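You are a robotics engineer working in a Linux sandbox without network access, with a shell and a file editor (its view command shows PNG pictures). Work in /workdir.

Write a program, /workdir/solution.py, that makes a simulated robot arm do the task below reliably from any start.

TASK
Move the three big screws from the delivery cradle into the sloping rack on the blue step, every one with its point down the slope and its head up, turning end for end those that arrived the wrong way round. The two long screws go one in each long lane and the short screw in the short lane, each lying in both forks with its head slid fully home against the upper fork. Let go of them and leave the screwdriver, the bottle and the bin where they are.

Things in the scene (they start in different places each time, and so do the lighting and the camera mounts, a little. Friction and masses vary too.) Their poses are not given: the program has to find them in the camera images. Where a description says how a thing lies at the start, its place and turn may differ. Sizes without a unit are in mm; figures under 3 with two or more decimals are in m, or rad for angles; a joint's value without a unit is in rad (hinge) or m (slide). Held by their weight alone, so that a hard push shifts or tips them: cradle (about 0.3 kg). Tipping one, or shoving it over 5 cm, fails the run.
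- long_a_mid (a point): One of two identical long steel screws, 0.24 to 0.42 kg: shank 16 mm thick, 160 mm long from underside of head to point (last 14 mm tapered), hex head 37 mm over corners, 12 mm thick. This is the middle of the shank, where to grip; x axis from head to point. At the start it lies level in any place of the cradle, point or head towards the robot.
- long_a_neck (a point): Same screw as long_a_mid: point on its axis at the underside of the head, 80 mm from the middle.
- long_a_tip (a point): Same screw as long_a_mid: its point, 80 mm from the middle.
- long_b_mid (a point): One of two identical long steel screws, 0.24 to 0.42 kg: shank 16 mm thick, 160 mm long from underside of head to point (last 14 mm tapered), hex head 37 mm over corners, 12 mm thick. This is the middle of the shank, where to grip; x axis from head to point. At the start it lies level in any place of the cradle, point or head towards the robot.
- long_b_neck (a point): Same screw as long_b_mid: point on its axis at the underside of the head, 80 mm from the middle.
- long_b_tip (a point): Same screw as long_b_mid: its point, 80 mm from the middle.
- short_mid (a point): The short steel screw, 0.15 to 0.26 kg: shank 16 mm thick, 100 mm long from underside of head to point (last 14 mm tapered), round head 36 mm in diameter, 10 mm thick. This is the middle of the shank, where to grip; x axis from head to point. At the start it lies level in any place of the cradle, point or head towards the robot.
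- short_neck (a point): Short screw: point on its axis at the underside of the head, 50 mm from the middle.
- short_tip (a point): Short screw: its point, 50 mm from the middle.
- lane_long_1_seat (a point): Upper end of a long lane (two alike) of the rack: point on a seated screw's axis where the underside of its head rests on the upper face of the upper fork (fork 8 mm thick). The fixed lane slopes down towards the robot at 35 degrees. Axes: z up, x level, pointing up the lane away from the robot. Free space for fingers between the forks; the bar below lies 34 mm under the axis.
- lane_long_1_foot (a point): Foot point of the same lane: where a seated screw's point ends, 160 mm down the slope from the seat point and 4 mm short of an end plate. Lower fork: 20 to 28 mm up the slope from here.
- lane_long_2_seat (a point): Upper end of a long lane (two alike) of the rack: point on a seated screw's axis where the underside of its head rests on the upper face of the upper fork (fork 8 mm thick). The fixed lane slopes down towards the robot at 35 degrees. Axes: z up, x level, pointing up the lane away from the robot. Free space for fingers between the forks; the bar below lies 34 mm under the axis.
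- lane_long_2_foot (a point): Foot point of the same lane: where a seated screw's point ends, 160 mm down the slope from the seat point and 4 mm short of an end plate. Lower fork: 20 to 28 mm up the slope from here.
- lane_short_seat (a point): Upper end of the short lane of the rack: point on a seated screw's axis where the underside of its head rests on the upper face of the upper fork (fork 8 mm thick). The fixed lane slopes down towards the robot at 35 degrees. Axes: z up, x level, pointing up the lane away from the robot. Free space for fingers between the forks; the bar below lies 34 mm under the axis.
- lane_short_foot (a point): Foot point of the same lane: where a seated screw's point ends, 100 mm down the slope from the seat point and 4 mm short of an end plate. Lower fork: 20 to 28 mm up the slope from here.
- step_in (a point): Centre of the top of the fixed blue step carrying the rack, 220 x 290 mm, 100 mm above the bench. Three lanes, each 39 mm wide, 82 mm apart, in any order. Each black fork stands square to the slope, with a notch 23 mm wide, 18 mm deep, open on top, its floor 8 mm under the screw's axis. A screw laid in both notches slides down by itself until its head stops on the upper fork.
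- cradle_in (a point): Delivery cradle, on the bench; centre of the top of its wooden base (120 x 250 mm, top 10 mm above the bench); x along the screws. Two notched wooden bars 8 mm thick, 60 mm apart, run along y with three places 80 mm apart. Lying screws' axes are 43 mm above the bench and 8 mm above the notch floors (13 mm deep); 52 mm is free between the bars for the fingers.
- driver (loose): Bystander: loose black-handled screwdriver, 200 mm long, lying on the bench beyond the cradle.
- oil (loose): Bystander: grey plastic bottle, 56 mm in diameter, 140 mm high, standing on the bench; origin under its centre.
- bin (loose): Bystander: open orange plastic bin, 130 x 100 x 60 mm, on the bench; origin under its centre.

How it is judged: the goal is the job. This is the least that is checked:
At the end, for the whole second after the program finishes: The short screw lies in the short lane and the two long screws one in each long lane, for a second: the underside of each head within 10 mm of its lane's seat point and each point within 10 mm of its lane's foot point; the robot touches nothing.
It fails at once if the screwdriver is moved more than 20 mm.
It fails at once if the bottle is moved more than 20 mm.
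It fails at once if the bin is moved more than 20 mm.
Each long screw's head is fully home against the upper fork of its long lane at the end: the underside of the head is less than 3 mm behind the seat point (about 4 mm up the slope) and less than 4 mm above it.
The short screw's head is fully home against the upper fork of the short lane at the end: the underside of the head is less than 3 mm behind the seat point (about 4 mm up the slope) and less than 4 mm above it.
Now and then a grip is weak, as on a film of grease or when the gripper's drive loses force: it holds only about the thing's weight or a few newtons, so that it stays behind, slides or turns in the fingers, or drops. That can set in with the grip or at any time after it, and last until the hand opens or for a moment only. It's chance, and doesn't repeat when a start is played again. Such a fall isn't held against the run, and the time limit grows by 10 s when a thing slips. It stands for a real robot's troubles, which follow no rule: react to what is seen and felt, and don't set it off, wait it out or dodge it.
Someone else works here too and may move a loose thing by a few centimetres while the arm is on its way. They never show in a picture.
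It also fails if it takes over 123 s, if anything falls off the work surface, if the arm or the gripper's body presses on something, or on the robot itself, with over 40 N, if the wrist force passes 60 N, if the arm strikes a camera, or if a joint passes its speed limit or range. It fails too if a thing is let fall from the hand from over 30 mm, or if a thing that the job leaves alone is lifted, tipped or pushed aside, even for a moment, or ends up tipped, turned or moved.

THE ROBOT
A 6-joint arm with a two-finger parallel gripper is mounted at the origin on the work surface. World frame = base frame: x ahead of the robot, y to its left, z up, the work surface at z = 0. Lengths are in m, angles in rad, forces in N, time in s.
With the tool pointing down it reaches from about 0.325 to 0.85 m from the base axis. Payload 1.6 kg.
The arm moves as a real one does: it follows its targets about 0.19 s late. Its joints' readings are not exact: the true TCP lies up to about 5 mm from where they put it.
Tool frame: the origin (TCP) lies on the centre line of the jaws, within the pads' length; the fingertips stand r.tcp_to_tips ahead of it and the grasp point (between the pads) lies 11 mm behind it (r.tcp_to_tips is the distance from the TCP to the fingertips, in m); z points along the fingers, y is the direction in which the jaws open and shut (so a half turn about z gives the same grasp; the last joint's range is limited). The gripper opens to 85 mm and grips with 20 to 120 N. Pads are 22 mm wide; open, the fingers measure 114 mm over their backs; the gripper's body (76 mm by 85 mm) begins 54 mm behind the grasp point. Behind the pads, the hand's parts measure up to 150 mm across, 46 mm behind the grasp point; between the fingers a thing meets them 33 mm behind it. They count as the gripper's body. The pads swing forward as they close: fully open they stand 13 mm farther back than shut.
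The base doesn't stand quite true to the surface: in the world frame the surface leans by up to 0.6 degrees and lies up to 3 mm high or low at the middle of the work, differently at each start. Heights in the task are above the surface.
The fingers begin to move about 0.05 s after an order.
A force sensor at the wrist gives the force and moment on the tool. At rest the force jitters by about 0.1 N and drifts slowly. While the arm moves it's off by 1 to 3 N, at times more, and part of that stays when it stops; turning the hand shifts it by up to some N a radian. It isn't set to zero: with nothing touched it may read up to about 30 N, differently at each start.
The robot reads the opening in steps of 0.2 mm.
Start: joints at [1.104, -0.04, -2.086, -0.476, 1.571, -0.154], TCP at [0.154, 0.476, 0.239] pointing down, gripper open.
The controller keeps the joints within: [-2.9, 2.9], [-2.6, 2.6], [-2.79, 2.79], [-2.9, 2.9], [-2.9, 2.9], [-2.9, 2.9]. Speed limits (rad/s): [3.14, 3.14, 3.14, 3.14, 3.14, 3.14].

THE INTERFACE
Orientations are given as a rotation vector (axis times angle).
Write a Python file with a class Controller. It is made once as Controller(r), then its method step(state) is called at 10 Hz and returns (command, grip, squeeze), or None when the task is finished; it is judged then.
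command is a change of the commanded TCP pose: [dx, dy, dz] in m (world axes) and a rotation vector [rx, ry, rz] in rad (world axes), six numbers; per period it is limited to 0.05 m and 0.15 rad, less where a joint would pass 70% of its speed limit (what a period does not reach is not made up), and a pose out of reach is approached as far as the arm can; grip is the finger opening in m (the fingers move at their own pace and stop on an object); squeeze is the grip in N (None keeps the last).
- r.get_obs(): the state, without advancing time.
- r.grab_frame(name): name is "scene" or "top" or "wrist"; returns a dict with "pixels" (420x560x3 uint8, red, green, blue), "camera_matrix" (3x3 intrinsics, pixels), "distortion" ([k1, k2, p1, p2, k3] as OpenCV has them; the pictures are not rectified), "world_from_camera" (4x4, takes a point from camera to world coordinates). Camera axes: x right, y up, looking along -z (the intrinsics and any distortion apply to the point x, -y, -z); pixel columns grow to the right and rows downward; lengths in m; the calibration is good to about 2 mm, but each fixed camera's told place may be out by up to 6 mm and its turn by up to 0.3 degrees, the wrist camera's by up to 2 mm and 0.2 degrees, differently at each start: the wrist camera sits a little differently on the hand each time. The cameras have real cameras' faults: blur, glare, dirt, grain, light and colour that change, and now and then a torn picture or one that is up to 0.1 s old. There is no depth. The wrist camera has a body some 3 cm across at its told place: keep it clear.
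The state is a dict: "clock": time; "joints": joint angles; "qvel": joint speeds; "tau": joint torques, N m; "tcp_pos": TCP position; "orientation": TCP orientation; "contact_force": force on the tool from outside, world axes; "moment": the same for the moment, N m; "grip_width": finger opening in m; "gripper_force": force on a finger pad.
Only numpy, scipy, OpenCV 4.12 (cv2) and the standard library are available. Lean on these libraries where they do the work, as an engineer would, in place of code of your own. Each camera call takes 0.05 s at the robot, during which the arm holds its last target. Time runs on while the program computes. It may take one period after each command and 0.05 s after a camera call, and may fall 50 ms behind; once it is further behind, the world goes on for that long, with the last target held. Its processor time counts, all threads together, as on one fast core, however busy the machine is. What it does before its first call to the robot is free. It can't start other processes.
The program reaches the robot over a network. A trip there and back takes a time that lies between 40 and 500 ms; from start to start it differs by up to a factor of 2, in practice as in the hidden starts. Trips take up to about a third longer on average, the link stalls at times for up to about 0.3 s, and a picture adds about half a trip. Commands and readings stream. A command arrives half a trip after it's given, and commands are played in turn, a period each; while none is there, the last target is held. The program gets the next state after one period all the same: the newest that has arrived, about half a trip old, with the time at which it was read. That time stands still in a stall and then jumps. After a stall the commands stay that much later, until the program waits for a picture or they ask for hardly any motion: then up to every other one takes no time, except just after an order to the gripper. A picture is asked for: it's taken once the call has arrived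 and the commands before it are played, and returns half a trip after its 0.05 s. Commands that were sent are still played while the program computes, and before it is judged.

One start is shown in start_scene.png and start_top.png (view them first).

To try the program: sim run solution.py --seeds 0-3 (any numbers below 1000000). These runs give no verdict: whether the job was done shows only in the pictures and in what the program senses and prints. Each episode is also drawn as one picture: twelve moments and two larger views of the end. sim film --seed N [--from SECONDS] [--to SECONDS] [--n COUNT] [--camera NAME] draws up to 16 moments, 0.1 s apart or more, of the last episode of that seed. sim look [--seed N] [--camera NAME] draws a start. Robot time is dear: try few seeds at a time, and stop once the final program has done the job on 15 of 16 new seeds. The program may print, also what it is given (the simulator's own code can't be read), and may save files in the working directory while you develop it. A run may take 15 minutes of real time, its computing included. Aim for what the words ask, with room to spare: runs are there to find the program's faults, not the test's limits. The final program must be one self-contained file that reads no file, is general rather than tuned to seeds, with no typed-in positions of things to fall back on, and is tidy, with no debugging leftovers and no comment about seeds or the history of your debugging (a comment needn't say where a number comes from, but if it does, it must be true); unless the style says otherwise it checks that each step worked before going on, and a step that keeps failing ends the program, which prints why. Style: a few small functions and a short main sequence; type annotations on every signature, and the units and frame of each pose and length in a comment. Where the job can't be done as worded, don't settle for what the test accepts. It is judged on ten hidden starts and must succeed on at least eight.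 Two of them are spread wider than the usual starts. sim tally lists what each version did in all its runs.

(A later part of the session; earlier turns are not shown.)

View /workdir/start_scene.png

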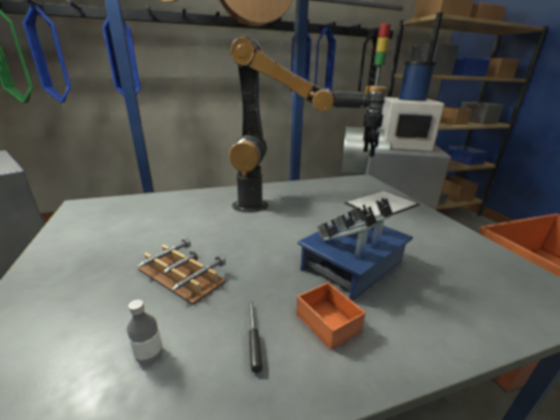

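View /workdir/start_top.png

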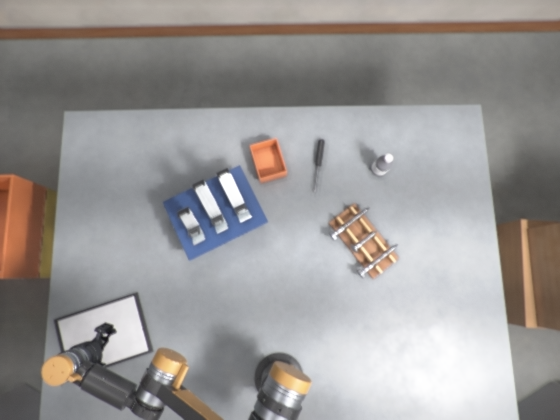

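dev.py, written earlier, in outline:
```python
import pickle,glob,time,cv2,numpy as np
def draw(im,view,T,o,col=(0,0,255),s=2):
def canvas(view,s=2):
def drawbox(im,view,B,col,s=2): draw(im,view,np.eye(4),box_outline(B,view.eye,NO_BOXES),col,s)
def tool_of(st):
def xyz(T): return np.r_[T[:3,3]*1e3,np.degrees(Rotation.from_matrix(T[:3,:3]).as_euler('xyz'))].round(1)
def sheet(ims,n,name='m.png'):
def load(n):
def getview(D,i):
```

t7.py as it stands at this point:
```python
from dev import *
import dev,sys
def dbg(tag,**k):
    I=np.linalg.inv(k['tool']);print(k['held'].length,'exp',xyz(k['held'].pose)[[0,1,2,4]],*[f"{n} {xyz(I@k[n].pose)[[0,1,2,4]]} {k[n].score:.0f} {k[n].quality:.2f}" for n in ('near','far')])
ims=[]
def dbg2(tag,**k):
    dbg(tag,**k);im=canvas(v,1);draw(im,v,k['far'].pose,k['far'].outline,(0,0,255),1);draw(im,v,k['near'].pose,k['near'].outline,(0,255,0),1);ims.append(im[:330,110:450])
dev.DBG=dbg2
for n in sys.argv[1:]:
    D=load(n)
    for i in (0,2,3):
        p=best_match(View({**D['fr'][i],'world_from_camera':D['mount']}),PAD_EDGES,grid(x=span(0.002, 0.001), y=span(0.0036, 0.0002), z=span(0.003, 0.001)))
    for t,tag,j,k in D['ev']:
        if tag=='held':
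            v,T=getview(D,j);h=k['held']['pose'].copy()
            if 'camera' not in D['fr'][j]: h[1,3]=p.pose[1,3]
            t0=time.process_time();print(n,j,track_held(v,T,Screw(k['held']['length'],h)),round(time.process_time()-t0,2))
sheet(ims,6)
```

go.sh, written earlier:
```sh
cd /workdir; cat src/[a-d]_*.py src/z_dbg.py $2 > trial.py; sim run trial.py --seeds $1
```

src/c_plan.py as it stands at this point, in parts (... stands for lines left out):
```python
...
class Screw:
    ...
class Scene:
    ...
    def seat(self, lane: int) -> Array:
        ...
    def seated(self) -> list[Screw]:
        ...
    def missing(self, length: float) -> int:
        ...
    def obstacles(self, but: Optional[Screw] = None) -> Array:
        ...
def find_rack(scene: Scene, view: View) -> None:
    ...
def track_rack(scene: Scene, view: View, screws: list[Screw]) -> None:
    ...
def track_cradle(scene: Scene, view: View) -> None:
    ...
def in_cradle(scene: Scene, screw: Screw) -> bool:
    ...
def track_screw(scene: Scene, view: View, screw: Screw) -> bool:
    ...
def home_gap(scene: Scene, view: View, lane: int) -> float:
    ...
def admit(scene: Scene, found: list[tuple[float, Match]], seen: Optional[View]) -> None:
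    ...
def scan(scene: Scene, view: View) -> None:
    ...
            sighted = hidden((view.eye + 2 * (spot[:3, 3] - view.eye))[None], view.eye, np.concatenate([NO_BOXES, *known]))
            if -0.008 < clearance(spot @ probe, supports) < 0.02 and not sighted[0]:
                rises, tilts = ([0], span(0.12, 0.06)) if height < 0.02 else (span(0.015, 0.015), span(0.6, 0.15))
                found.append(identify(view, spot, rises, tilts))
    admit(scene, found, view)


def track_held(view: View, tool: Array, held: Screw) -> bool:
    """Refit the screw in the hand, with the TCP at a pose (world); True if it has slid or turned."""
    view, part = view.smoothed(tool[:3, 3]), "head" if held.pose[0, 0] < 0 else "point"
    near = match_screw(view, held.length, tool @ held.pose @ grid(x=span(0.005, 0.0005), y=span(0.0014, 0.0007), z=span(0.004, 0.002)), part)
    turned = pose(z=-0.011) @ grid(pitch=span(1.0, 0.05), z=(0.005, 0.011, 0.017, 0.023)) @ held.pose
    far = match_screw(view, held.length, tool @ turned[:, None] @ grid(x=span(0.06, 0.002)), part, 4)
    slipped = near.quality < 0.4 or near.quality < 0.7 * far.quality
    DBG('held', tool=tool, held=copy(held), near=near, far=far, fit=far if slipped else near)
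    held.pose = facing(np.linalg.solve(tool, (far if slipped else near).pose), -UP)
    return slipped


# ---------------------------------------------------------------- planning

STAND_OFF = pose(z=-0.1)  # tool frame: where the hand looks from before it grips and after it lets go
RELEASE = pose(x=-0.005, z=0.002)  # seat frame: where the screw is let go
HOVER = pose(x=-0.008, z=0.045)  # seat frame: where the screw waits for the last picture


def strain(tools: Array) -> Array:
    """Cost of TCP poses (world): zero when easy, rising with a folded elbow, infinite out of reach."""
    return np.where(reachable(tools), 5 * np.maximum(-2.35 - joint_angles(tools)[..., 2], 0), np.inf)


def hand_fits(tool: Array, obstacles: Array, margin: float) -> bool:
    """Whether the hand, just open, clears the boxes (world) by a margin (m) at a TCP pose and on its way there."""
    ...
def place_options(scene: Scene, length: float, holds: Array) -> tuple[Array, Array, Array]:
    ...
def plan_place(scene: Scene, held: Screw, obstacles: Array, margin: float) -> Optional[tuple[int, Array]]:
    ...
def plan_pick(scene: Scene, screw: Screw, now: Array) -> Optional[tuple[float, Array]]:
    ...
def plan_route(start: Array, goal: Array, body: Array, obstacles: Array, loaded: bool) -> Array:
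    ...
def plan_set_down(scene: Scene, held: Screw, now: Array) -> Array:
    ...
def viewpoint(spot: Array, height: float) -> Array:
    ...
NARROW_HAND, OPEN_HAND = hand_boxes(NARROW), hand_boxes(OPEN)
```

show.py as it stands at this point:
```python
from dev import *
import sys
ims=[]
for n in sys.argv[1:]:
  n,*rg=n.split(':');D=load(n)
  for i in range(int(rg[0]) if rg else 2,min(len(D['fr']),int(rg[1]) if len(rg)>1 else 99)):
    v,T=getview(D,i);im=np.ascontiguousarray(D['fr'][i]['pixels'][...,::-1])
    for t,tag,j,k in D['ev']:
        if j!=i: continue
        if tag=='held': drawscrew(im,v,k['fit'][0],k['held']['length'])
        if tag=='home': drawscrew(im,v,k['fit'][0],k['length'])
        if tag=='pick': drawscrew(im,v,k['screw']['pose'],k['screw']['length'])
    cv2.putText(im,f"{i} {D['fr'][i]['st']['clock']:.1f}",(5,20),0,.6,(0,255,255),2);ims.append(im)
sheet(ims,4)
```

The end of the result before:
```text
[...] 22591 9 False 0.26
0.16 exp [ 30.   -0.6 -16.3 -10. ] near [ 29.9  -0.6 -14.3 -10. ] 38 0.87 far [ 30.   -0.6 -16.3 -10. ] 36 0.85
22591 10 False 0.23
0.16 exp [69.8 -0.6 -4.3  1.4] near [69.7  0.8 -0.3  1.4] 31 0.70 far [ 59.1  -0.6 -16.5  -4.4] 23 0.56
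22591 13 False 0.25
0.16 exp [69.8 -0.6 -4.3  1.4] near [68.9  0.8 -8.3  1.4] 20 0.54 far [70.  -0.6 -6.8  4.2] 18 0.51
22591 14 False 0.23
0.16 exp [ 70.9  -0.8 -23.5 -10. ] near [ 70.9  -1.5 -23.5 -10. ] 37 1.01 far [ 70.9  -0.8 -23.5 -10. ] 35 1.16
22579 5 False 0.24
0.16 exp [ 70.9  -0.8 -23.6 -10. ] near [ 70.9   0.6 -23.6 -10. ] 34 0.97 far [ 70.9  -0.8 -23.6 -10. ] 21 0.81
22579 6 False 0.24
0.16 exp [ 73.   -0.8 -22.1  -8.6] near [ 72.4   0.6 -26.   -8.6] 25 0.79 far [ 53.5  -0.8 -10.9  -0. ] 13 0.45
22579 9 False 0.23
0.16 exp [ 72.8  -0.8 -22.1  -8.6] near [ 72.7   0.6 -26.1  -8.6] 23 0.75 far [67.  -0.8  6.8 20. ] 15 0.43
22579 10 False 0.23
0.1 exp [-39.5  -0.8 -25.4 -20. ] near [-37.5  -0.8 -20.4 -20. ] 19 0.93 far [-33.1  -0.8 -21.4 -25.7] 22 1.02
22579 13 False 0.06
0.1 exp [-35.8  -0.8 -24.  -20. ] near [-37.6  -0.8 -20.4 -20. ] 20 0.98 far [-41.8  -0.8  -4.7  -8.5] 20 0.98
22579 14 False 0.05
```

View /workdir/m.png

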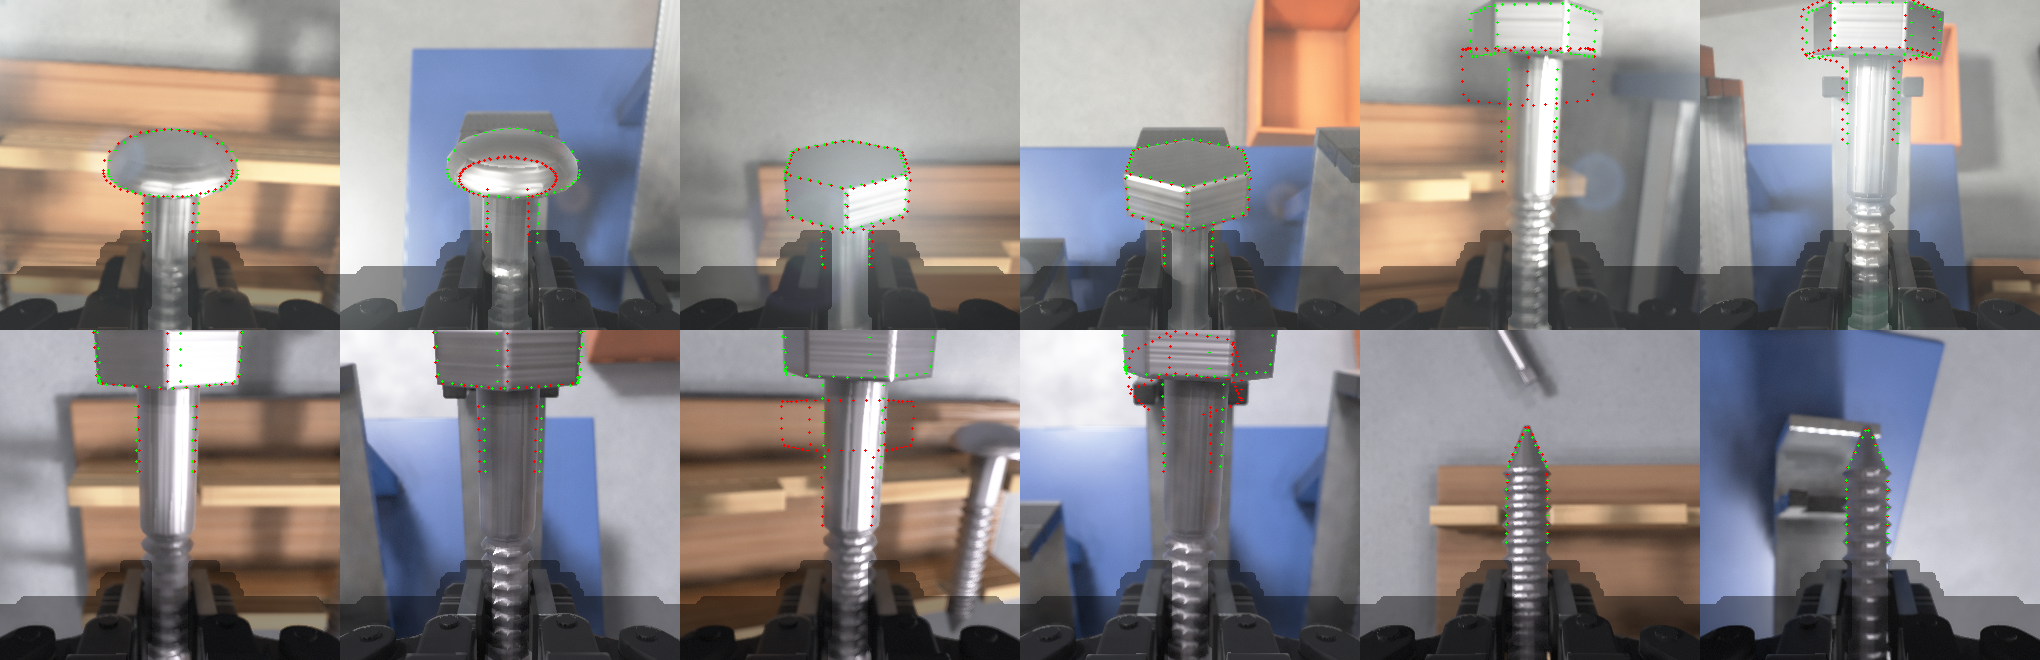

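```bash
cd /workdir; cat > t8.py <<'E'
from dev import *
import sys
ims=[]
for n in sys.argv[1:]:
    D=load(n)
    for t,tag,j,k in D['ev']:
        if tag=='held':
            v,T=getview(D,j);h=k['held']['pose'].copy();h[1,3]=0;L=k['held']['length']
            part="head" if h[0,0]<0 else "point"
            vs=v.smoothed(T[:3,3]);m=match_screw(vs,L,T@h@grid(x=span(0.005, 0.0005), y=span(0.0035, 0.0005), z=span(0.004, 0.002)),part)
            r=refine(m.pose,[(vs,m.outline)],(.003,.003,.002,.2,.001,.001))
            f=dict(D['fr'][j]);f['world_from_camera']=np.linalg.inv(T)@f.get('camera',f['world_from_camera']);vt=View(f)
            o=lines(*[[(x0,sd*y0,z0),(x1,sd*y1,z1)] for sd in (-1,1) for x0,y0,z0,x1,y1,z1 in ((.0095,.0138,.004,.0095,.0138,-.028),(.0095,.0075,.004,.0095,.0075,-.028))],spacing=.001)
            p=best_match(vt,o,grid(y=span(.004,.0002),z=span(.004,.002)))
            I=np.linalg.inv(T);print(n,j,xyz(I@m.pose)[:3],round(m.quality,2),xyz(I@r)[:3],'fingers',xyz(p.pose)[:3],round(p.quality,2),D['fr'][j]['st']['grip_width'])
            im=cv2.resize(np.uint8(255*(vt.colour[...,::-1]/255)**.6),None,fx=2,fy=2);draw(im,vt,p.pose,Outline(o.points[::4],o.tangents[::4]),(0,0,255),2);ims.append(im[380:760,400:720])
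sheet(ims,6)
E
python3 t8.py 22591 22579
```

View /workdir/m.png

```text
22591 5 [ 39.9   0.5 -20.1] 1.22 [ 39.9   0.6 -20. ] fingers [ 0.  -1.2 -2. ] 0.49 0.013797
22591 6 [ 39.8   0.5 -20.1] 0.95 [ 40.1   0.5 -20.2] fingers [ 0. -1. -2.] 0.53 0.013797
22591 9 [ 29.4  -1.  -14.2] 0.92 [ 29.7  -0.9 -15.8] fingers [ 0.  4. -2.] 0.37 0.013797
22591 10 [ 29.9  -1.  -14.3] 0.88 [ 30.1  -0.8 -16.7] fingers [ 0. -1. -2.] 0.61 0.013797
22591 13 [69.7  1.5 -0.3] 0.74 [69.9  2.1  0.8] fingers [ 0. -1. -4.] 0.71 0.013419
22591 14 [69.4  2.  -6.3] 0.71 [69.2  1.9 -6.3] fingers [ 0.  0. -2.] 0.59 0.013419
22579 5 [ 71.3  -2.  -21.5] 1.02 [ 70.9  -1.9 -23.3] fingers [ 0. -1.  2.] 0.79 0.013608
22579 6 [ 70.9   1.  -23.6] 0.99 [ 70.6   0.5 -24.1] fingers [ 0.  -0.8  0. ] 0.61 0.013608
22579 9 [ 72.    1.5 -21.9] 0.98 [ 72.4   1.5 -23.1] fingers [ 0.  -0.8  0. ] 0.63 0.013797
22579 10 [ 72.2   3.5 -26. ] 0.92 [ 72.3   3.1 -28.4] fingers [ 0.  -0.8  0. ] 0.55 0.013797
22579 13 [-36.9  -1.  -22.3] 0.93 [-36.   -1.  -22.3] fingers [ 0.  -0.8  0. ] 0.63 0.013797
22579 14 [-37.6  -1.  -20.4] 0.96 [-36.7  -0.9 -20.5] fingers [ 0. -1.  0.] 0.54 0.013797
```

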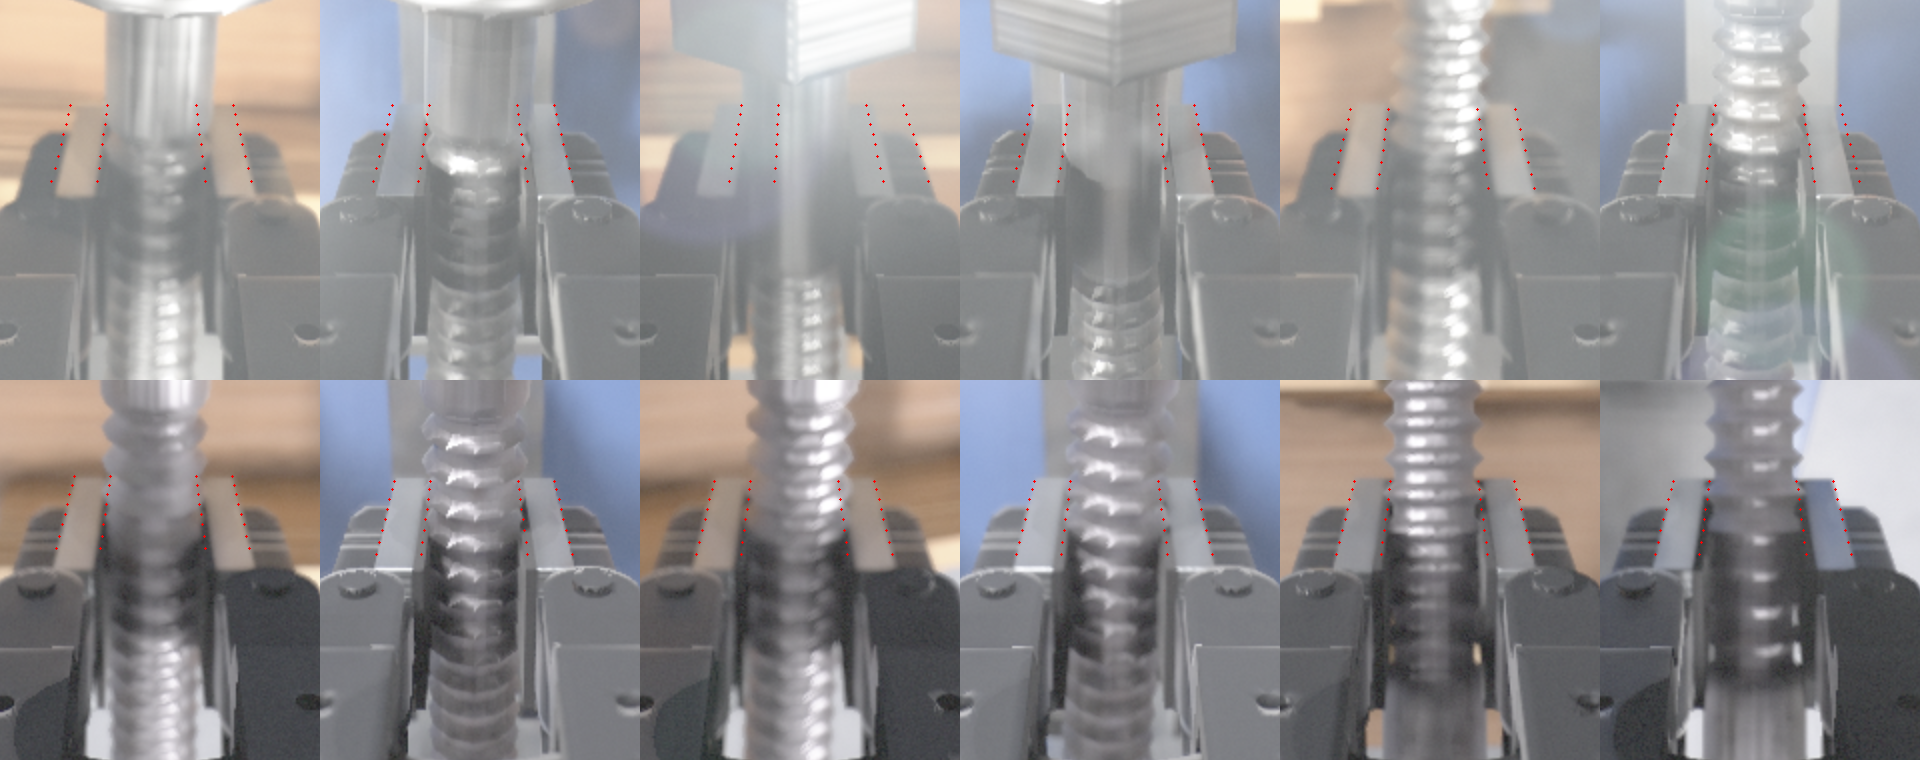

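```bash
cd /workdir; python3 - <<'E'
s=open('src/c_plan.py').read()
a=s.index("def track_held");b=s.index("# ---------------------------------------------------------------- planning")
s=s[:a]+'''def track_held(view: View, tool: Array, held: Screw) -> bool:
    """Refit the screw in the hand, with the TCP at a pose (world); True if it has slid or turned."""
    view, part = view.smoothed(tool[:3, 3]), "head" if held.pose[0, 0] < 0 else "point"
    gripped = pose(x=np.linalg.inv(held.pose)[0, 3])  # the place between the pads, screw frame
    pivot, back = tool @ held.pose @ gripped, np.linalg.inv(gripped)
    nudges = grid(x=span(0.005, 0.0005), z=span(0.004, 0.002), yaw=span(0.036, 0.009))
    near = far = match_screw(view, held.length, pivot @ nudges @ back, part)
    if near.quality < 0.75:
        slips = grid(pitch=span(1.0, 0.06), z=(-0.008, 0, 0.006))[:, None] @ grid(x=span(0.06, 0.002))
        far = match_screw(view, held.length, pivot @ slips @ back, part, spins=4)
    slipped = near.quality < 0.4 or near.quality < 0.7 * far.quality
    DBG('held', tool=tool, held=copy(held), near=near, far=far, fit=far if slipped else near)
    if slipped:
        held.pose = facing(np.linalg.solve(tool, far.pose), -UP)
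    else:  # one picture tells the slide well, the skew roughly and the depth hardly at all
        nudge = np.linalg.solve(pivot, near.pose @ gripped)
        held.pose = held.pose @ gripped @ pose(x=nudge[0, 3], yaw=nudge[1, 0] / 2) @ back
    return slipped


'''+s[b:]
open('src/c_plan.py','w').write(s)
s=open('show.py').read()
s=s.replace("if tag=='home'","if tag=='cand' and k['apart'] and k['fit'][2]>.4: drawscrew(im,v,k['fit'][0],k['length'],(255,0,255))\n        if tag=='home'")
open('show.py','w').write(s)
E
export OMP_NUM_THREADS=1 OPENBLAS_NUM_THREADS=1; python3 t7.py 22591 22579 | grep -v exp | tr '\n' ' '; bash go.sh 10-15
```

```text
22591 5 False 0.02 22591 6 False 0.02 22591 9 False 0.04 22591 10 False 0.05 22591 13 False 0.04 22591 14 False 0.19 22579 5 False 0.05 22579 6 False 0.05 22579 9 False 0.04 22579 10 False 0.04 22579 13 False 0.02 22579 14 False 0.02 seed 10: ran (56.2 s, 2.56 s of it while the program computed)
  peaks (forces smoothed over 0.04 s; joint_speed as a share of its limit): {'wrist_N': 5.88, 'joint_speed': 0.4}
  printed:
    pads [ 0.  -2.2  1. ] 1.35
    pads [ 0.  -2.2  1. ] 1.35
    pads [ 0.  -2.2  1. ] 1.3
    10.4 pick 0.1 [ 554.8 -193.    39.3   -0.1   27. ] tool in screw [ 45.9   0.  -10.8 180.   10.  180. ] q [-1.991  2.225]
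    14.6 held 0.1 exp [ 43.3   0.  -18.6 -10. ] near [ 43.3  -0.4 -18.6 -10. ] 51 1.27 far [ 43.3  -0.4 -18.6 -10. ] 51 1.27
    18.2 held 0.1 exp [ 43.3  -0.2 -18.6 -10. ] near [ 44.6   0.2 -22.9 -10. ] 36 1.00 far [ 44.6   0.2 -22.9 -10. ] 36 1.00
    18.2 place 2 [581.  269.3  -5.4   0.2   0.3  11.4] q [-2.011  0.257]
    22.7 home [-0.4 -0.5  0.1  0.3 -0.   0.5] 47 0.7 0.77
    26.6 pick 0.16 [454.5 -64.9  39.5  -0.   27.1] tool in screw [  73.9    0.   -10.8 -180.    10.  -180. ] q [-2.323  2.42 ]
    30.9 held 0.16 exp [ 70.9   0.  -23.5 -10. ] near [ 71.2  -2.  -21.5 -10. ] 34 0.96 far [ 71.2  -2.  -21.5 -10. ] 34 0.96
    34.5 held 0.16 exp [ 70.9  -1.  -23.5 -10. ] near [ 70.2  -0.3 -27.4 -10. ] 32 1.09 far [ 70.2  -0.3 -27.4 -10. ] 32 1.09
    34.5 place 1 [581.2 270.4  -4.9   0.3   0.5  11.5] q [-1.998  0.125]
    38.8 home [ 0.2 -1.3 -0.2 -0.4 -0.   1. ] 72 0.68 0.68
    42.5 pick 0.16 [ 491.9 -135.5   38.6   -0.    27. ] tool in screw [ 73.9   0.  -10.8 180.   10.  180. ] q [-2.172  2.313]
    46.8 held 0.16 exp [ 70.9   0.  -23.5 -10. ] near [ 71.2  -2.  -21.5 -10. ] 37 1.03 far [ 71.2  -2.  -21.5 -10. ] 37 1.03
    50.4 held 0.16 exp [ 70.9  -1.  -23.5 -10. ] near [ 70.2  -0.3 -27.4 -10. ] 32 1.09 far [ 70.2  -0.3 -27.4 -10. ] 32 1.09
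    50.4 place 0 [581.5 271.5  -4.3   0.4   0.6  11.6] q [-2.046 -0.009]
    54.6 home [ 0.6 -0.5  0.   0.5 -0.  -0.2] 84 0.76 0.81
    Done: all three screws are home.
    gf (array([60.]), array([179])) maxpush 6.247641251881303
    cpu 2.6 /workdir/d/r22947_11847.pkl
seed 11: ran (56.11 s, 2.51 s of it while the program computed)
  peaks (forces smoothed over 0.04 s; joint_speed as a share of its limit): {'wrist_N': 3.9, 'joint_speed': 0.52}
  printed:
    pads [-1.  -0.2  1. ] 1.3
    pads [-1.  -0.2  1. ] 1.33
    pads [-1.  -0.4  1. ] 1.23
    10.6 pick 0.16 [ 504.2 -144.4   36.5   -0.1  -43.7] tool in screw [ 71.9  -0.  -10.8 180.   10.  180. ] q [-2.107 -2.83 ]
    14.7 held 0.16 exp [ 68.9   0.  -23.2 -10. ] near [ 68.6   0.6 -19.  -10. ] 52 0.95 far [ 68.6   0.6 -19.  -10. ] 52 0.95
    18.4 held 0.16 exp [ 68.    0.3 -23.  -10. ] near [ 68.8  -0.3 -21.1 -10. ] 46 0.88 far [ 68.8  -0.3 -21.1 -10. ] 46 0.88
    18.4 place 2 [532.3 141.8 -10.   -0.5  -0.1   2.7] q [-2.21  0.23]
    22.6 home [ 0.   0.5 -0.  -0.7 -0.  -0.1] 76 0.71 0.79
    26.3 pick 0.16 [ 446.8 -201.2   35.7   -0.3  -43.2] tool in screw [  77.8   -2.   -10.7 -169.8    9.8  177.8] q [-2.155 -2.871]
    30.6 held 0.16 exp [ 74.8   0.  -23.3  -9.3] near [ 75.1  -2.1 -27.4  -9.3] 35 1.09 far [ 75.1  -2.1 -27.4  -9.3] 35 1.09
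    34.4 held 0.16 exp [ 75.8  -1.  -23.4  -9.3] near [ 74.6  -2.5 -27.3  -9.3] 32 1.02 far [ 74.6  -2.5 -27.3  -9.3] 32 1.02
    34.4 place 0 [534.4 143.8 -11.   -0.2  -0.1   2.6] q [-2.351 -0.055]
    38.5 home [-0.2 -1.5 -0.  -0.2 -0.  -0. ] 86 0.74 0.69
    42.0 pick 0.1 [ 414.7 -281.9   35.5   -0.2  -43.9] tool in screw [  43.7   -4.6  -10.  -155.     0.   176. ] q [-2.073 -2.879]
    46.2 held 0.1 exp [43.9  0.  -9.7  1.7] near [44.9 -1.6 -9.7  1.7] 35 0.92 far [44.9 -1.6 -9.7  1.7] 35 0.92
    50.2 held 0.1 exp [44.9 -0.8 -9.7  1.7] near [ 44.9  -1.2 -11.7   1.7] 33 0.88 far [ 44.9  -1.2 -11.7   1.7] 33 0.88
    50.2 place 1 [533.5 143.1 -10.2  -0.1   0.    2.9] q [-2.422  0.101]
    54.5 home [-0.3  0.1  0.1 -0.1 -0.  -0.1] 41 0.63 0.63
    Done: all three screws are home.
    gf (array([60.]), array([183])) maxpush 4.246346549719935
    cpu 2.6 /workdir/d/r22945_11851.pkl
seed 12: ran (55.27 s, 2.7 s of it while the program computed)
  peaks (forces smoothed over 0.04 s; joint_speed as a share of its limit): {'wrist_N': 11.79, 'joint_speed': 0.42}
  printed:
    pads [ 1. -1. -1.] 1.32
    pads [ 1. -1. -1.] 1.32
    pads [ 1. -1. -1.] 1.24
    10.2 pick 0.1 [ 524.6 -254.1   41.4   -0.2   14.2] tool in screw [  47.9    0.   -10.8 -180.    10.  -180. ] q [-1.999  2.331]
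    14.2 held 0.1 exp [ 45.3   0.  -19.  -10. ] near [ 45.3   0.  -19.  -10. ] 50 1.26 far [ 45.3   0.  -19.  -10. ] 50 1.26
    18.0 held 0.1 exp [ 45.3  -0.  -19.  -10. ] near [ 45.9  -0.  -21.1 -10. ] 39 1.03 far [ 45.9  -0.  -21.1 -10. ] 39 1.03
    18.0 place 1 [549.5 248.8  -4.8  -0.2  -0.3  10.9] q [-2.229  0.12 ]
    21.9 home [-0.6 -0.3  0.  -0.2  0.  -0.3] 59 0.81 0.98
    25.7 pick 0.16 [ 480.1 -182.7   40.8   -0.1   14.3] tool in screw [ 71.9   0.  -10.8 180.   10.  180. ] q [-2.157  2.431]
    29.9 held 0.16 exp [ 68.9   0.  -23.2 -10. ] near [ 71.7   0.  -21.6 -10. ] 28 0.87 far [ 71.7   0.  -21.6 -10. ] 28 0.87
    33.5 held 0.16 exp [ 71.4  -0.  -23.6 -10. ] near [ 72.1  -0.7 -19.6 -10. ] 28 0.86 far [ 72.1  -0.7 -19.6 -10. ] 28 0.86
    33.5 place 2 [548.9 248.5  -4.8  -0.2  -0.1  11.1] q [-2.047  0.249]
    37.8 home [ 0.2 -1.9 -0.3 -0.5 -0.  -0.2] 103 0.87 0.88
    41.7 pick 0.16 [ 459.4 -105.7   41.1   -0.2   14.2] tool in screw [ 71.9   0.  -10.8 180.   10.  180. ] q [-2.283  2.553]
    45.8 held 0.16 exp [ 68.9   0.  -23.2 -10. ] near [ 68.3   0.  -21.  -10. ] 49 0.91 far [ 68.3   0.  -21.  -10. ] 49 0.91
    49.4 held 0.16 exp [ 68.   0. -23. -10.] near [ 68.6  -0.6 -19.  -10. ] 53 0.96 far [ 68.6  -0.6 -19.  -10. ] 53 0.96
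    49.4 place 0 [550.4 250.   -4.2  -0.2  -0.   11.1] q [-2.166 -0.028]
    53.7 home [ 0.2 -1.2 -0.2 -0.2 -0.  -0.2] 100 0.85 0.83
    Done: all three screws are home.
    gf (array([10., 40., 60.]), array([  3,   1, 178])) maxpush 13.79687756588799
    cpu 2.7 /workdir/d/r22953_11849.pkl
seed 13: ran (56.51 s, 2.88 s of it while the program computed)
  peaks (forces smoothed over 0.04 s; joint_speed as a share of its limit): {'wrist_N': 4.82, 'joint_speed': 0.46}
  printed:
    pads [ 1.  0. -1.] 1.31
    pads [ 1.   0.2 -1. ] 1.32
    pads [ 1.  0. -1.] 1.31
    10.0 pick 0.16 [ 462.6 -244.7   39.3    0.1  -11.7] tool in screw [ 79.9  -0.  -10.8 180.   10.  180. ] q [-2.079  2.75 ]
    14.1 held 0.16 exp [ 76.8   0.  -24.5 -10. ] near [ 76.7  -1.4 -22.5 -10. ] 33 1.03 far [ 76.7  -1.4 -22.5 -10. ] 33 1.03
    18.3 held 0.16 exp [ 76.3  -0.7 -24.5 -10. ] near [ 76.1   0.7 -28.5 -10. ] 20 0.72 far [ 64.5  -0.6 -10.3  -6.6] 20 0.49
    18.3 place 2 [566.6 229.6  -4.4   0.3   0.3  25.2] q [-2.119 -0.049]
    22.6 home [-0.4  0.6 -0.1  0.3 -0.  -0. ] 70 0.67 0.72
    26.9 pick 0.16 [ 475.4 -166.3   38.1    0.   -12.2] tool in screw [ 35.    0.   -5.9 180.   10.  180. ] q [-2.281  2.869]
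    30.8 held 0.16 exp [ 33.5   0.  -11.9 -10. ] near [ 31.9  -0.3  -9.6 -10. ] 50 1.03 far [ 31.9  -0.3  -9.6 -10. ] 50 1.03
    34.9 held 0.16 exp [ 31.5  -0.2 -11.6 -10. ] near [ 32.5   0.1 -11.7 -10. ] 34 0.78 far [ 32.5   0.1 -11.7 -10. ] 34 0.78
    34.9 place 1 [566.9 231.7  -4.7   0.4   0.3  25.1] q [-1.988 -0.174]
    38.8 home [-0.2 -0.6 -0.1  0.5 -0.   0.2] 82 0.81 0.79
    43.0 pick 0.1 [527.9 -94.9  39.5   0.2 -11.9] tool in screw [  39.8    2.8  -10.6  165.     0.  -176. ] q [-2.036  2.868]
    46.9 held 0.1 exp [ 39.9   0.  -10.3   1. ] near [ 40.4   1.4 -12.3   1. ] 43 1.11 far [ 40.4   1.4 -12.3   1. ] 43 1.11
    51.0 held 0.1 exp [ 40.4   0.7 -10.3   1. ] near [ 40.4   1.4 -12.3   1. ] 40 1.05 far [ 40.4   1.4 -12.3   1. ] 40 1.05
    51.0 place 0 [568.  232.7  -4.7   0.6   0.4  25.2] q [-2.201 -0.346]
    55.0 home [-0.7  0.2  0.   0.1  0.   0.7] 34 0.58 0.75
    Done: all three screws are home.
    gf (array([40., 60.]), array([  7, 192])) maxpush 6.024505225893527
    cpu 2.9 /workdir/d/r22948_11848.pkl
seed 14: ran (92.22 s, 4.22 s of it while the program computed)
  peaks (forces smoothed over 0.04 s; joint_speed as a share of its limit): {'wrist_N': 8.72, 'joint_speed': 0.42}
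  printed:
    pads [ 0.  -0.4  0. ] 1.36
    pads [ 0.  -0.4  0. ] 1.33
    pads [ 0.  -0.4  0. ] 1.17
    10.9 pick 0.16 [ 413.3 -262.9   39.4   -0.1    5.5] tool in screw [  71.9    0.   -10.8 -180.    10.  -180. ] q [-2.236  2.379]
    15.1 held 0.16 exp [ 68.9   0.  -23.2 -10. ] near [ 68.9  -0.  -23.2 -10. ] 52 0.95 far [ 68.9  -0.  -23.2 -10. ] 52 0.95
    19.2 held 0.16 exp [ 68.9   0.  -23.2 -10. ] near [ 68.6   0.6 -19.  -10. ] 45 0.78 far [ 68.6   0.6 -19.  -10. ] 45 0.78
    19.2 place 1 [541.2 215.2  -7.3   0.   -0.   23.6] q [-2.197 -0.176]
    23.5 home [ 0.1 -1.8 -0.1  0.1 -0.  -0.3] 100 0.85 0.8
    27.7 pick 0.16 [ 419.3 -343.5   38.8   -0.2    6.3] tool in screw [  79.9   -0.   -10.8 -180.    10.  -180. ] q [-2.061  2.272]
    31.9 held 0.16 exp [ 76.8   0.  -24.5 -10. ] near [ 76.5   1.4 -26.5 -10. ] 30 0.97 far [ 76.5   1.4 -26.5 -10. ] 30 0.97
    36.0 held 0.16 exp [ 76.8   0.7 -24.5 -10. ] near [ 76.1   1.4 -28.5 -10. ] 23 0.79 far [ 76.1   1.4 -28.5 -10. ] 23 0.79
    36.0 place 0 [541.7 216.5  -6.9   0.1   0.   23.5] q [-2.191 -0.328]
    40.4 home [-0.2 -1.  -0.1  0.4  0.  -0.3] 91 0.8 0.75
    43.5 pick 0.1 [ 564.6 -407.2   40.4    0.1 -172.6] tool in screw [ 51.9   0.9 -10.8 174.9  10.  179.1] q [-1.713 -0.852]
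    47.8 held 0.1 exp [ 49.2   0.  -19.7 -10. ] near [ 43.9   1.9 -20.8 -10. ] 3 0.31 far [ 48.6   0.  -10.1   7.2] 26 0.74
    50.2 s: the screw moved in the fingers as it was lifted.
    54.6 pick 0.1 [ 564.4 -407.9   40.2    0.  -172.6] tool in screw [  53.9   -0.   -10.8 -180.    10.  -180. ] q [-1.667 -0.876]
    58.9 held 0.1 exp [ 51.2   0.  -20.  -10. ] near [ 55.4  -0.  -24.8 -10. ] 6 0.36 far [ 48.6   0.  -10.1   7.2] 20 0.63
    61.3 s: the screw moved in the fingers as it was lifted.
    66.0 pick 0.1 [ 564.4 -408.1   40.1   -0.  -172.6] tool in screw [  53.9    0.   -10.8 -180.    10.  -180. ] q [-1.666 -0.877]
    70.1 held 0.1 exp [ 51.2   0.  -20.  -10. ] near [ 55.4  -0.5 -24.8 -10. ] 5 0.35 far [ 48.6  -0.  -10.1   7.2] 19 0.60
    72.7 s: the screw moved in the fingers as it was lifted.
    77.3 pick 0.1 [ 564.6 -407.8   40.3   -0.1 -172.3] tool in screw [ 51.9   0.  -10.8 180.   10.  180. ] q [-1.66  -0.879]
    81.5 held 0.1 exp [ 49.2   0.  -19.7 -10. ] near [ 54.5  -1.4 -18.6 -10. ] 4 0.33 far [ 48.6   0.  -10.1   7.2] 28 0.77
    84.0 s: the screw moved in the fingers as it was lifted.
    88.5 s: no way to grip the screw.
    89.0 s: no way to grip a screw.
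    89.3 s: no way to grip a screw.
    89.6 s: no way to grip a screw.
    89.9 s: no way to grip a screw.
    90.2 s: no way to grip a screw.
    Gave up: too many failed steps.
    gf (array([30., 40., 60.]), array([ 15,   1, 230])) maxpush 11.16595410725516
    cpu 4.1 /workdir/d/r23038_15015.pkl
seed 15: ran (63.07 s, 3.38 s of it while the program computed)
  peaks (forces smoothed over 0.04 s; joint_speed as a share of its limit): {'wrist_N': 5.98, 'joint_speed': 0.43}
  printed:
    pads [ 1.  -2.6 -1. ] 1.2
    pads [ 1.  -2.6 -1. ] 1.35
    pads [ 1.  -2.8 -1. ] 1.3
    9.6 pick 0.16 [489.1 -11.6  38.7  -0.   16.4] tool in screw [ 42.   0. -11. 180.   0. 180.] q [-2.209  2.71 ]
    13.5 held 0.16 exp [ 42.   0. -11.   0.] near [40.5  1.5 -7.   0. ] -3 0.21 far [ 30.   0. -11.  -0.] 44 0.94
    16.0 s: the screw moved in the fingers as it was lifted.
    20.3 pick 0.16 [500.2  -7.4  37.1   0.   16.2] tool in screw [  70.    0.  -11. -180.    0. -180.] q [-2.084  2.744]
    24.2 held 0.16 exp [ 70.   0. -11.   0.] near [70.   0.6 -9.   0. ] 29 0.88 far [70.   0.6 -9.   0. ] 29 0.88
    27.6 held 0.16 exp [ 70.    0.3 -11.   -0. ] near [69.  -0.3 -9.   0. ] 24 0.71 far [ 69.9   0.3 -12.8   3.4] 30 0.73
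    27.6 place 2 [472.9 298.6  -5.2   0.2  -0.1 -11.4] q [-2.056  0.76 ]
    31.7 home [-0.4 -0.6 -0.1  1.2 -0.  -0.7] 55 0.59 0.52
    35.7 pick 0.1 [ 573.7 -151.7   36.9   -0.1   16.4] tool in screw [ 43.9  -0.  -10.8 180.   10.  180. ] q [-1.968  2.481]
    39.7 held 0.1 exp [ 41.4   0.  -18.3 -10. ] near [ 41.    0.  -20.3 -10. ] 43 1.14 far [ 41.    0.  -20.3 -10. ] 43 1.14
    43.0 held 0.1 exp [ 41.4  -0.  -18.3 -10. ] near [ 41.2   0.  -22.3 -10. ] 39 1.09 far [ 41.2   0.  -22.3 -10. ] 39 1.09
    43.0 place 0 [474.2 298.6  -5.1   0.4  -0.  -11.3] q [-2.461  0.554]
    47.0 home [-1.4 -1.1  0.   0.5  0.  -0. ] 55 0.78 0.8
    50.4 pick 0.16 [522.4 -84.3  36.3  -0.3  16.7] tool in screw [ 73.9   0.  -10.8 180.   10.  180. ] q [-2.089  2.588]
    54.4 held 0.16 exp [ 70.9   0.  -23.5 -10. ] near [ 70.9   1.3 -23.5 -10. ] 33 0.94 far [ 70.9   1.3 -23.5 -10. ] 33 0.94
    57.6 held 0.16 exp [ 70.9   0.7 -23.5 -10. ] near [ 70.9   2.  -23.5 -10. ] 29 0.85 far [ 70.9   2.  -23.5 -10. ] 29 0.85
    57.6 place 1 [473.4 299.   -4.7   0.4   0.1 -11.2] q [-2.218  0.641]
    61.5 home [ 0.3 -3.2 -0.   0.5 -0.  -0. ] 69 0.67 0.6
    Done: all three screws are home.
    gf (array([60.]), array([205])) maxpush 6.046910195800734
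    cpu 3.2 /workdir/d/r23010_15279.pkl
seed 10 drawn, picture: /workdir/pics/film_13_10.png
seed 11 drawn, picture: /workdir/pics/film_13_11.png
seed 12 drawn, picture: /workdir/pics/film_13_12.png
seed 13 drawn, picture: /workdir/pics/film_13_13.png
seed 14 drawn, picture: /workdir/pics/film_13_14.png
seed 15 drawn, picture: /workdir/pics/film_13_15.png
6 run
```

```bash
cd /workdir; python3 show.py 23038:3:4 23038:12:16 23010:3:10; cat > st.py <<'E'
from dev import *
import sys
D=load(sys.argv[1]);a,b=map(float,sys.argv[2:4])
for st,T,o,sq,h,p in D['st']:
    if a<=st['clock']<=b: print(round(st['clock'],1),xyz(T)[:3],(st['tcp_pos']*1e3).round(1),o,sq,h,round(st['grip_width'],4),round(st['gripper_force'],1),st['contact_force'].round(1),st['moment'].round(2),round(p,1))
E
python3 - <<'E'
from dev import *
for n in ('22953','22948','23038'):
    D=load(n);print(n,[(round(s[0]['clock'],1),round(s[0]['gripper_force']),round(s[5])) for s in D['st'] if s[4] and s[0]['gripper_force']<55 or s[5]>8])
E
python3 st.py 23010 11 14
```

View /workdir/m.png

```text
22953 [(12.9, 6, 1), (13.0, 5, 1), (13.1, 5, 1), (35.4, 61, 10), (35.5, 61, 13), (35.6, 61, 14), (35.7, 61, 11), (35.8, 39, 9), (44.2, 37, 2)]
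22948 [(19.7, 41, 1), (19.8, 41, 0), (19.9, 41, 0), (19.9, 41, 0), (20.1, 41, 0), (20.2, 41, 0), (20.3, 41, 2)]
23038 [(13.5, 36, 2), (80.3, 26, 2), (80.4, 26, 3), (80.5, 26, 2), (82.2, 31, 1), (82.3, 31, 0), (82.3, 31, 1), (82.4, 31, 0), (82.5, 31, 0), (82.6, 31, 0), (82.7, 31, 0), (82.8, 31, 0), (83.0, 31, 0), (83.1, 31, 0), (83.2, 31, 0), (83.3, 31, 0), (83.5, 32, 11), (83.6, 31, 11), (83.7, 31, 11)]
11.2 [529.4   0.3  27.8] [529.4   0.7  55.4] 0.034 60.0 False 0.034 0.0 [-1.5 -1.2  2.6] [-0.01  0.02 -0.01] 0.3
11.3 [529.4   0.3  27.8] [529.3   0.7  50.2] 0.034 60.0 False 0.034 0.0 [-1.4 -1.1  2.7] [-0.02  0.01 -0.01] 0.5
11.4 [529.4   0.3  27.8] [529.5   0.7  44.8] 0.034 60.0 False 0.034 0.0 [-1.3 -1.5  2.3] [-0.02  0.02 -0.01] 0.4
11.5 [529.4   0.3  27.8] [529.4   0.7  39.3] 0.0 60.0 False 0.034 0.0 [-1.7 -1.4  2.2] [-0.02  0.02 -0.01] 0.3
11.6 [529.4   0.3  27.8] [529.2   0.7  33.6] 0.0 60.0 False 0.034 0.0 [-1.5 -1.2  2.5] [-0.02  0.02 -0.01] 0.3
11.7 [529.4   0.3  27.8] [529.2   0.7  30.3] 0.0 60.0 False 0.034 0.0 [-1.5 -1.5  2.2] [-0.02  0.02 -0.01] 0.4
11.8 [529.4   0.3  27.8] [529.2   0.7  28.8] 0.0 60.0 False 0.034 0.0 [-1.5 -1.4  2.4] [-0.02  0.02  0.  ] 0.2
11.9 [529.4   0.3  27.8] [529.3   0.7  28.1] 0.0 60.0 False 0.0304 0.0 [-1.3 -1.5  2.3] [-0.02  0.02 -0.01] 0.4
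12.0 [529.4   0.3  30.6] [529.4   0.4  28. ] 0.0 60.0 True 0.0142 61.4 [-2.6 -1.5  3.4] [-0.01  0.13 -0.  ] 1.3
12.1 [529.5   0.3  36.1] [529.4   0.4  28. ] 0.0 60.0 True 0.014 58.4 [-1.8 -1.5  4.1] [-0.04  0.05 -0.01] 1.6
12.2 [529.5   0.3  44.4] [529.4   0.4  28. ] 0.0 60.0 True 0.014 58.4 [-1.9 -1.3  4.6] [-0.03  0.06 -0.01] 2.1
12.3 [529.5   0.3  52.8] [529.4   0.4  27.9] 0.0 60.0 True 0.014 58.5 [-2.  -1.4  4.9] [-0.03  0.06  0.  ] 2.5
12.3 [529.5   0.3  61.1] [529.4   0.4  27.9] 0.0 60.0 True 0.014 58.5 [-2.  -1.4  5.2] [-0.01  0.05 -0.01] 2.8
12.5 [529.5   0.3  69.4] [529.1   0.5  28.1] 0.0 60.0 True 0.014 58.4 [-0.3 -1.6  1.6] [-0.05 -0.16 -0.02] 1.6
12.6 [529.4   0.3  75. ] [528.    0.7  29.6] 0.0 60.0 True 0.014 58.4 [-1.5 -0.9 -2.2] [-0.01  0.14  0.  ] 4.7
12.7 [529.4   0.3  77.8] [528.    0.7  37.8] 0.0 60.0 True 0.014 58.4 [-1.5 -1.3 -2. ] [-0.02  0.08 -0.01] 4.5
12.8 [529.4   0.3  77.8] [527.8   0.8  44.9] 0.0 60.0 True 0.014 58.4 [-1.5 -0.7 -2.1] [-0.04  0.12 -0.  ] 4.6
12.9 [529.4   0.3  77.8] [528.2   0.8  52.1] 0.0 60.0 True 0.014 58.4 [-1.2 -0.9 -2.3] [-0.04  0.09 -0.  ] 4.8
13.0 [529.4   0.3  77.8] [528.9   0.7  62.2] 0.0 60.0 True 0.014 58.4 [-1.4 -1.4 -1.7] [-0.04  0.09 -0.  ] 4.2
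13.1 [529.4   0.3  77.8] [529.2   0.7  69.4] 0.0 60.0 True 0.014 58.4 [-1.4 -1.5 -1.2] [-0.03  0.1   0.  ] 3.7
13.2 [529.1   0.7  75.8] [529.3   0.7  73.9] 0.004 25.0 True 0.014 58.4 [-1.4 -1.2 -0.9] [-0.04  0.09 -0.01] 0.0
13.8 [529.1   0.7  73.3] [529.2   0.7  77.6] 0.004 25.0 True 0.014 58.4 [-1.5 -1.5 -2.1] [-0.03  0.11 -0.01] 0.3
13.9 [529.2   0.6  69.5] [529.2   0.7  77.6] 0.004 25.0 True 0.014 58.4 [-1.8 -1.2 -2. ] [-0.05  0.09 -0.01] 0.2
```

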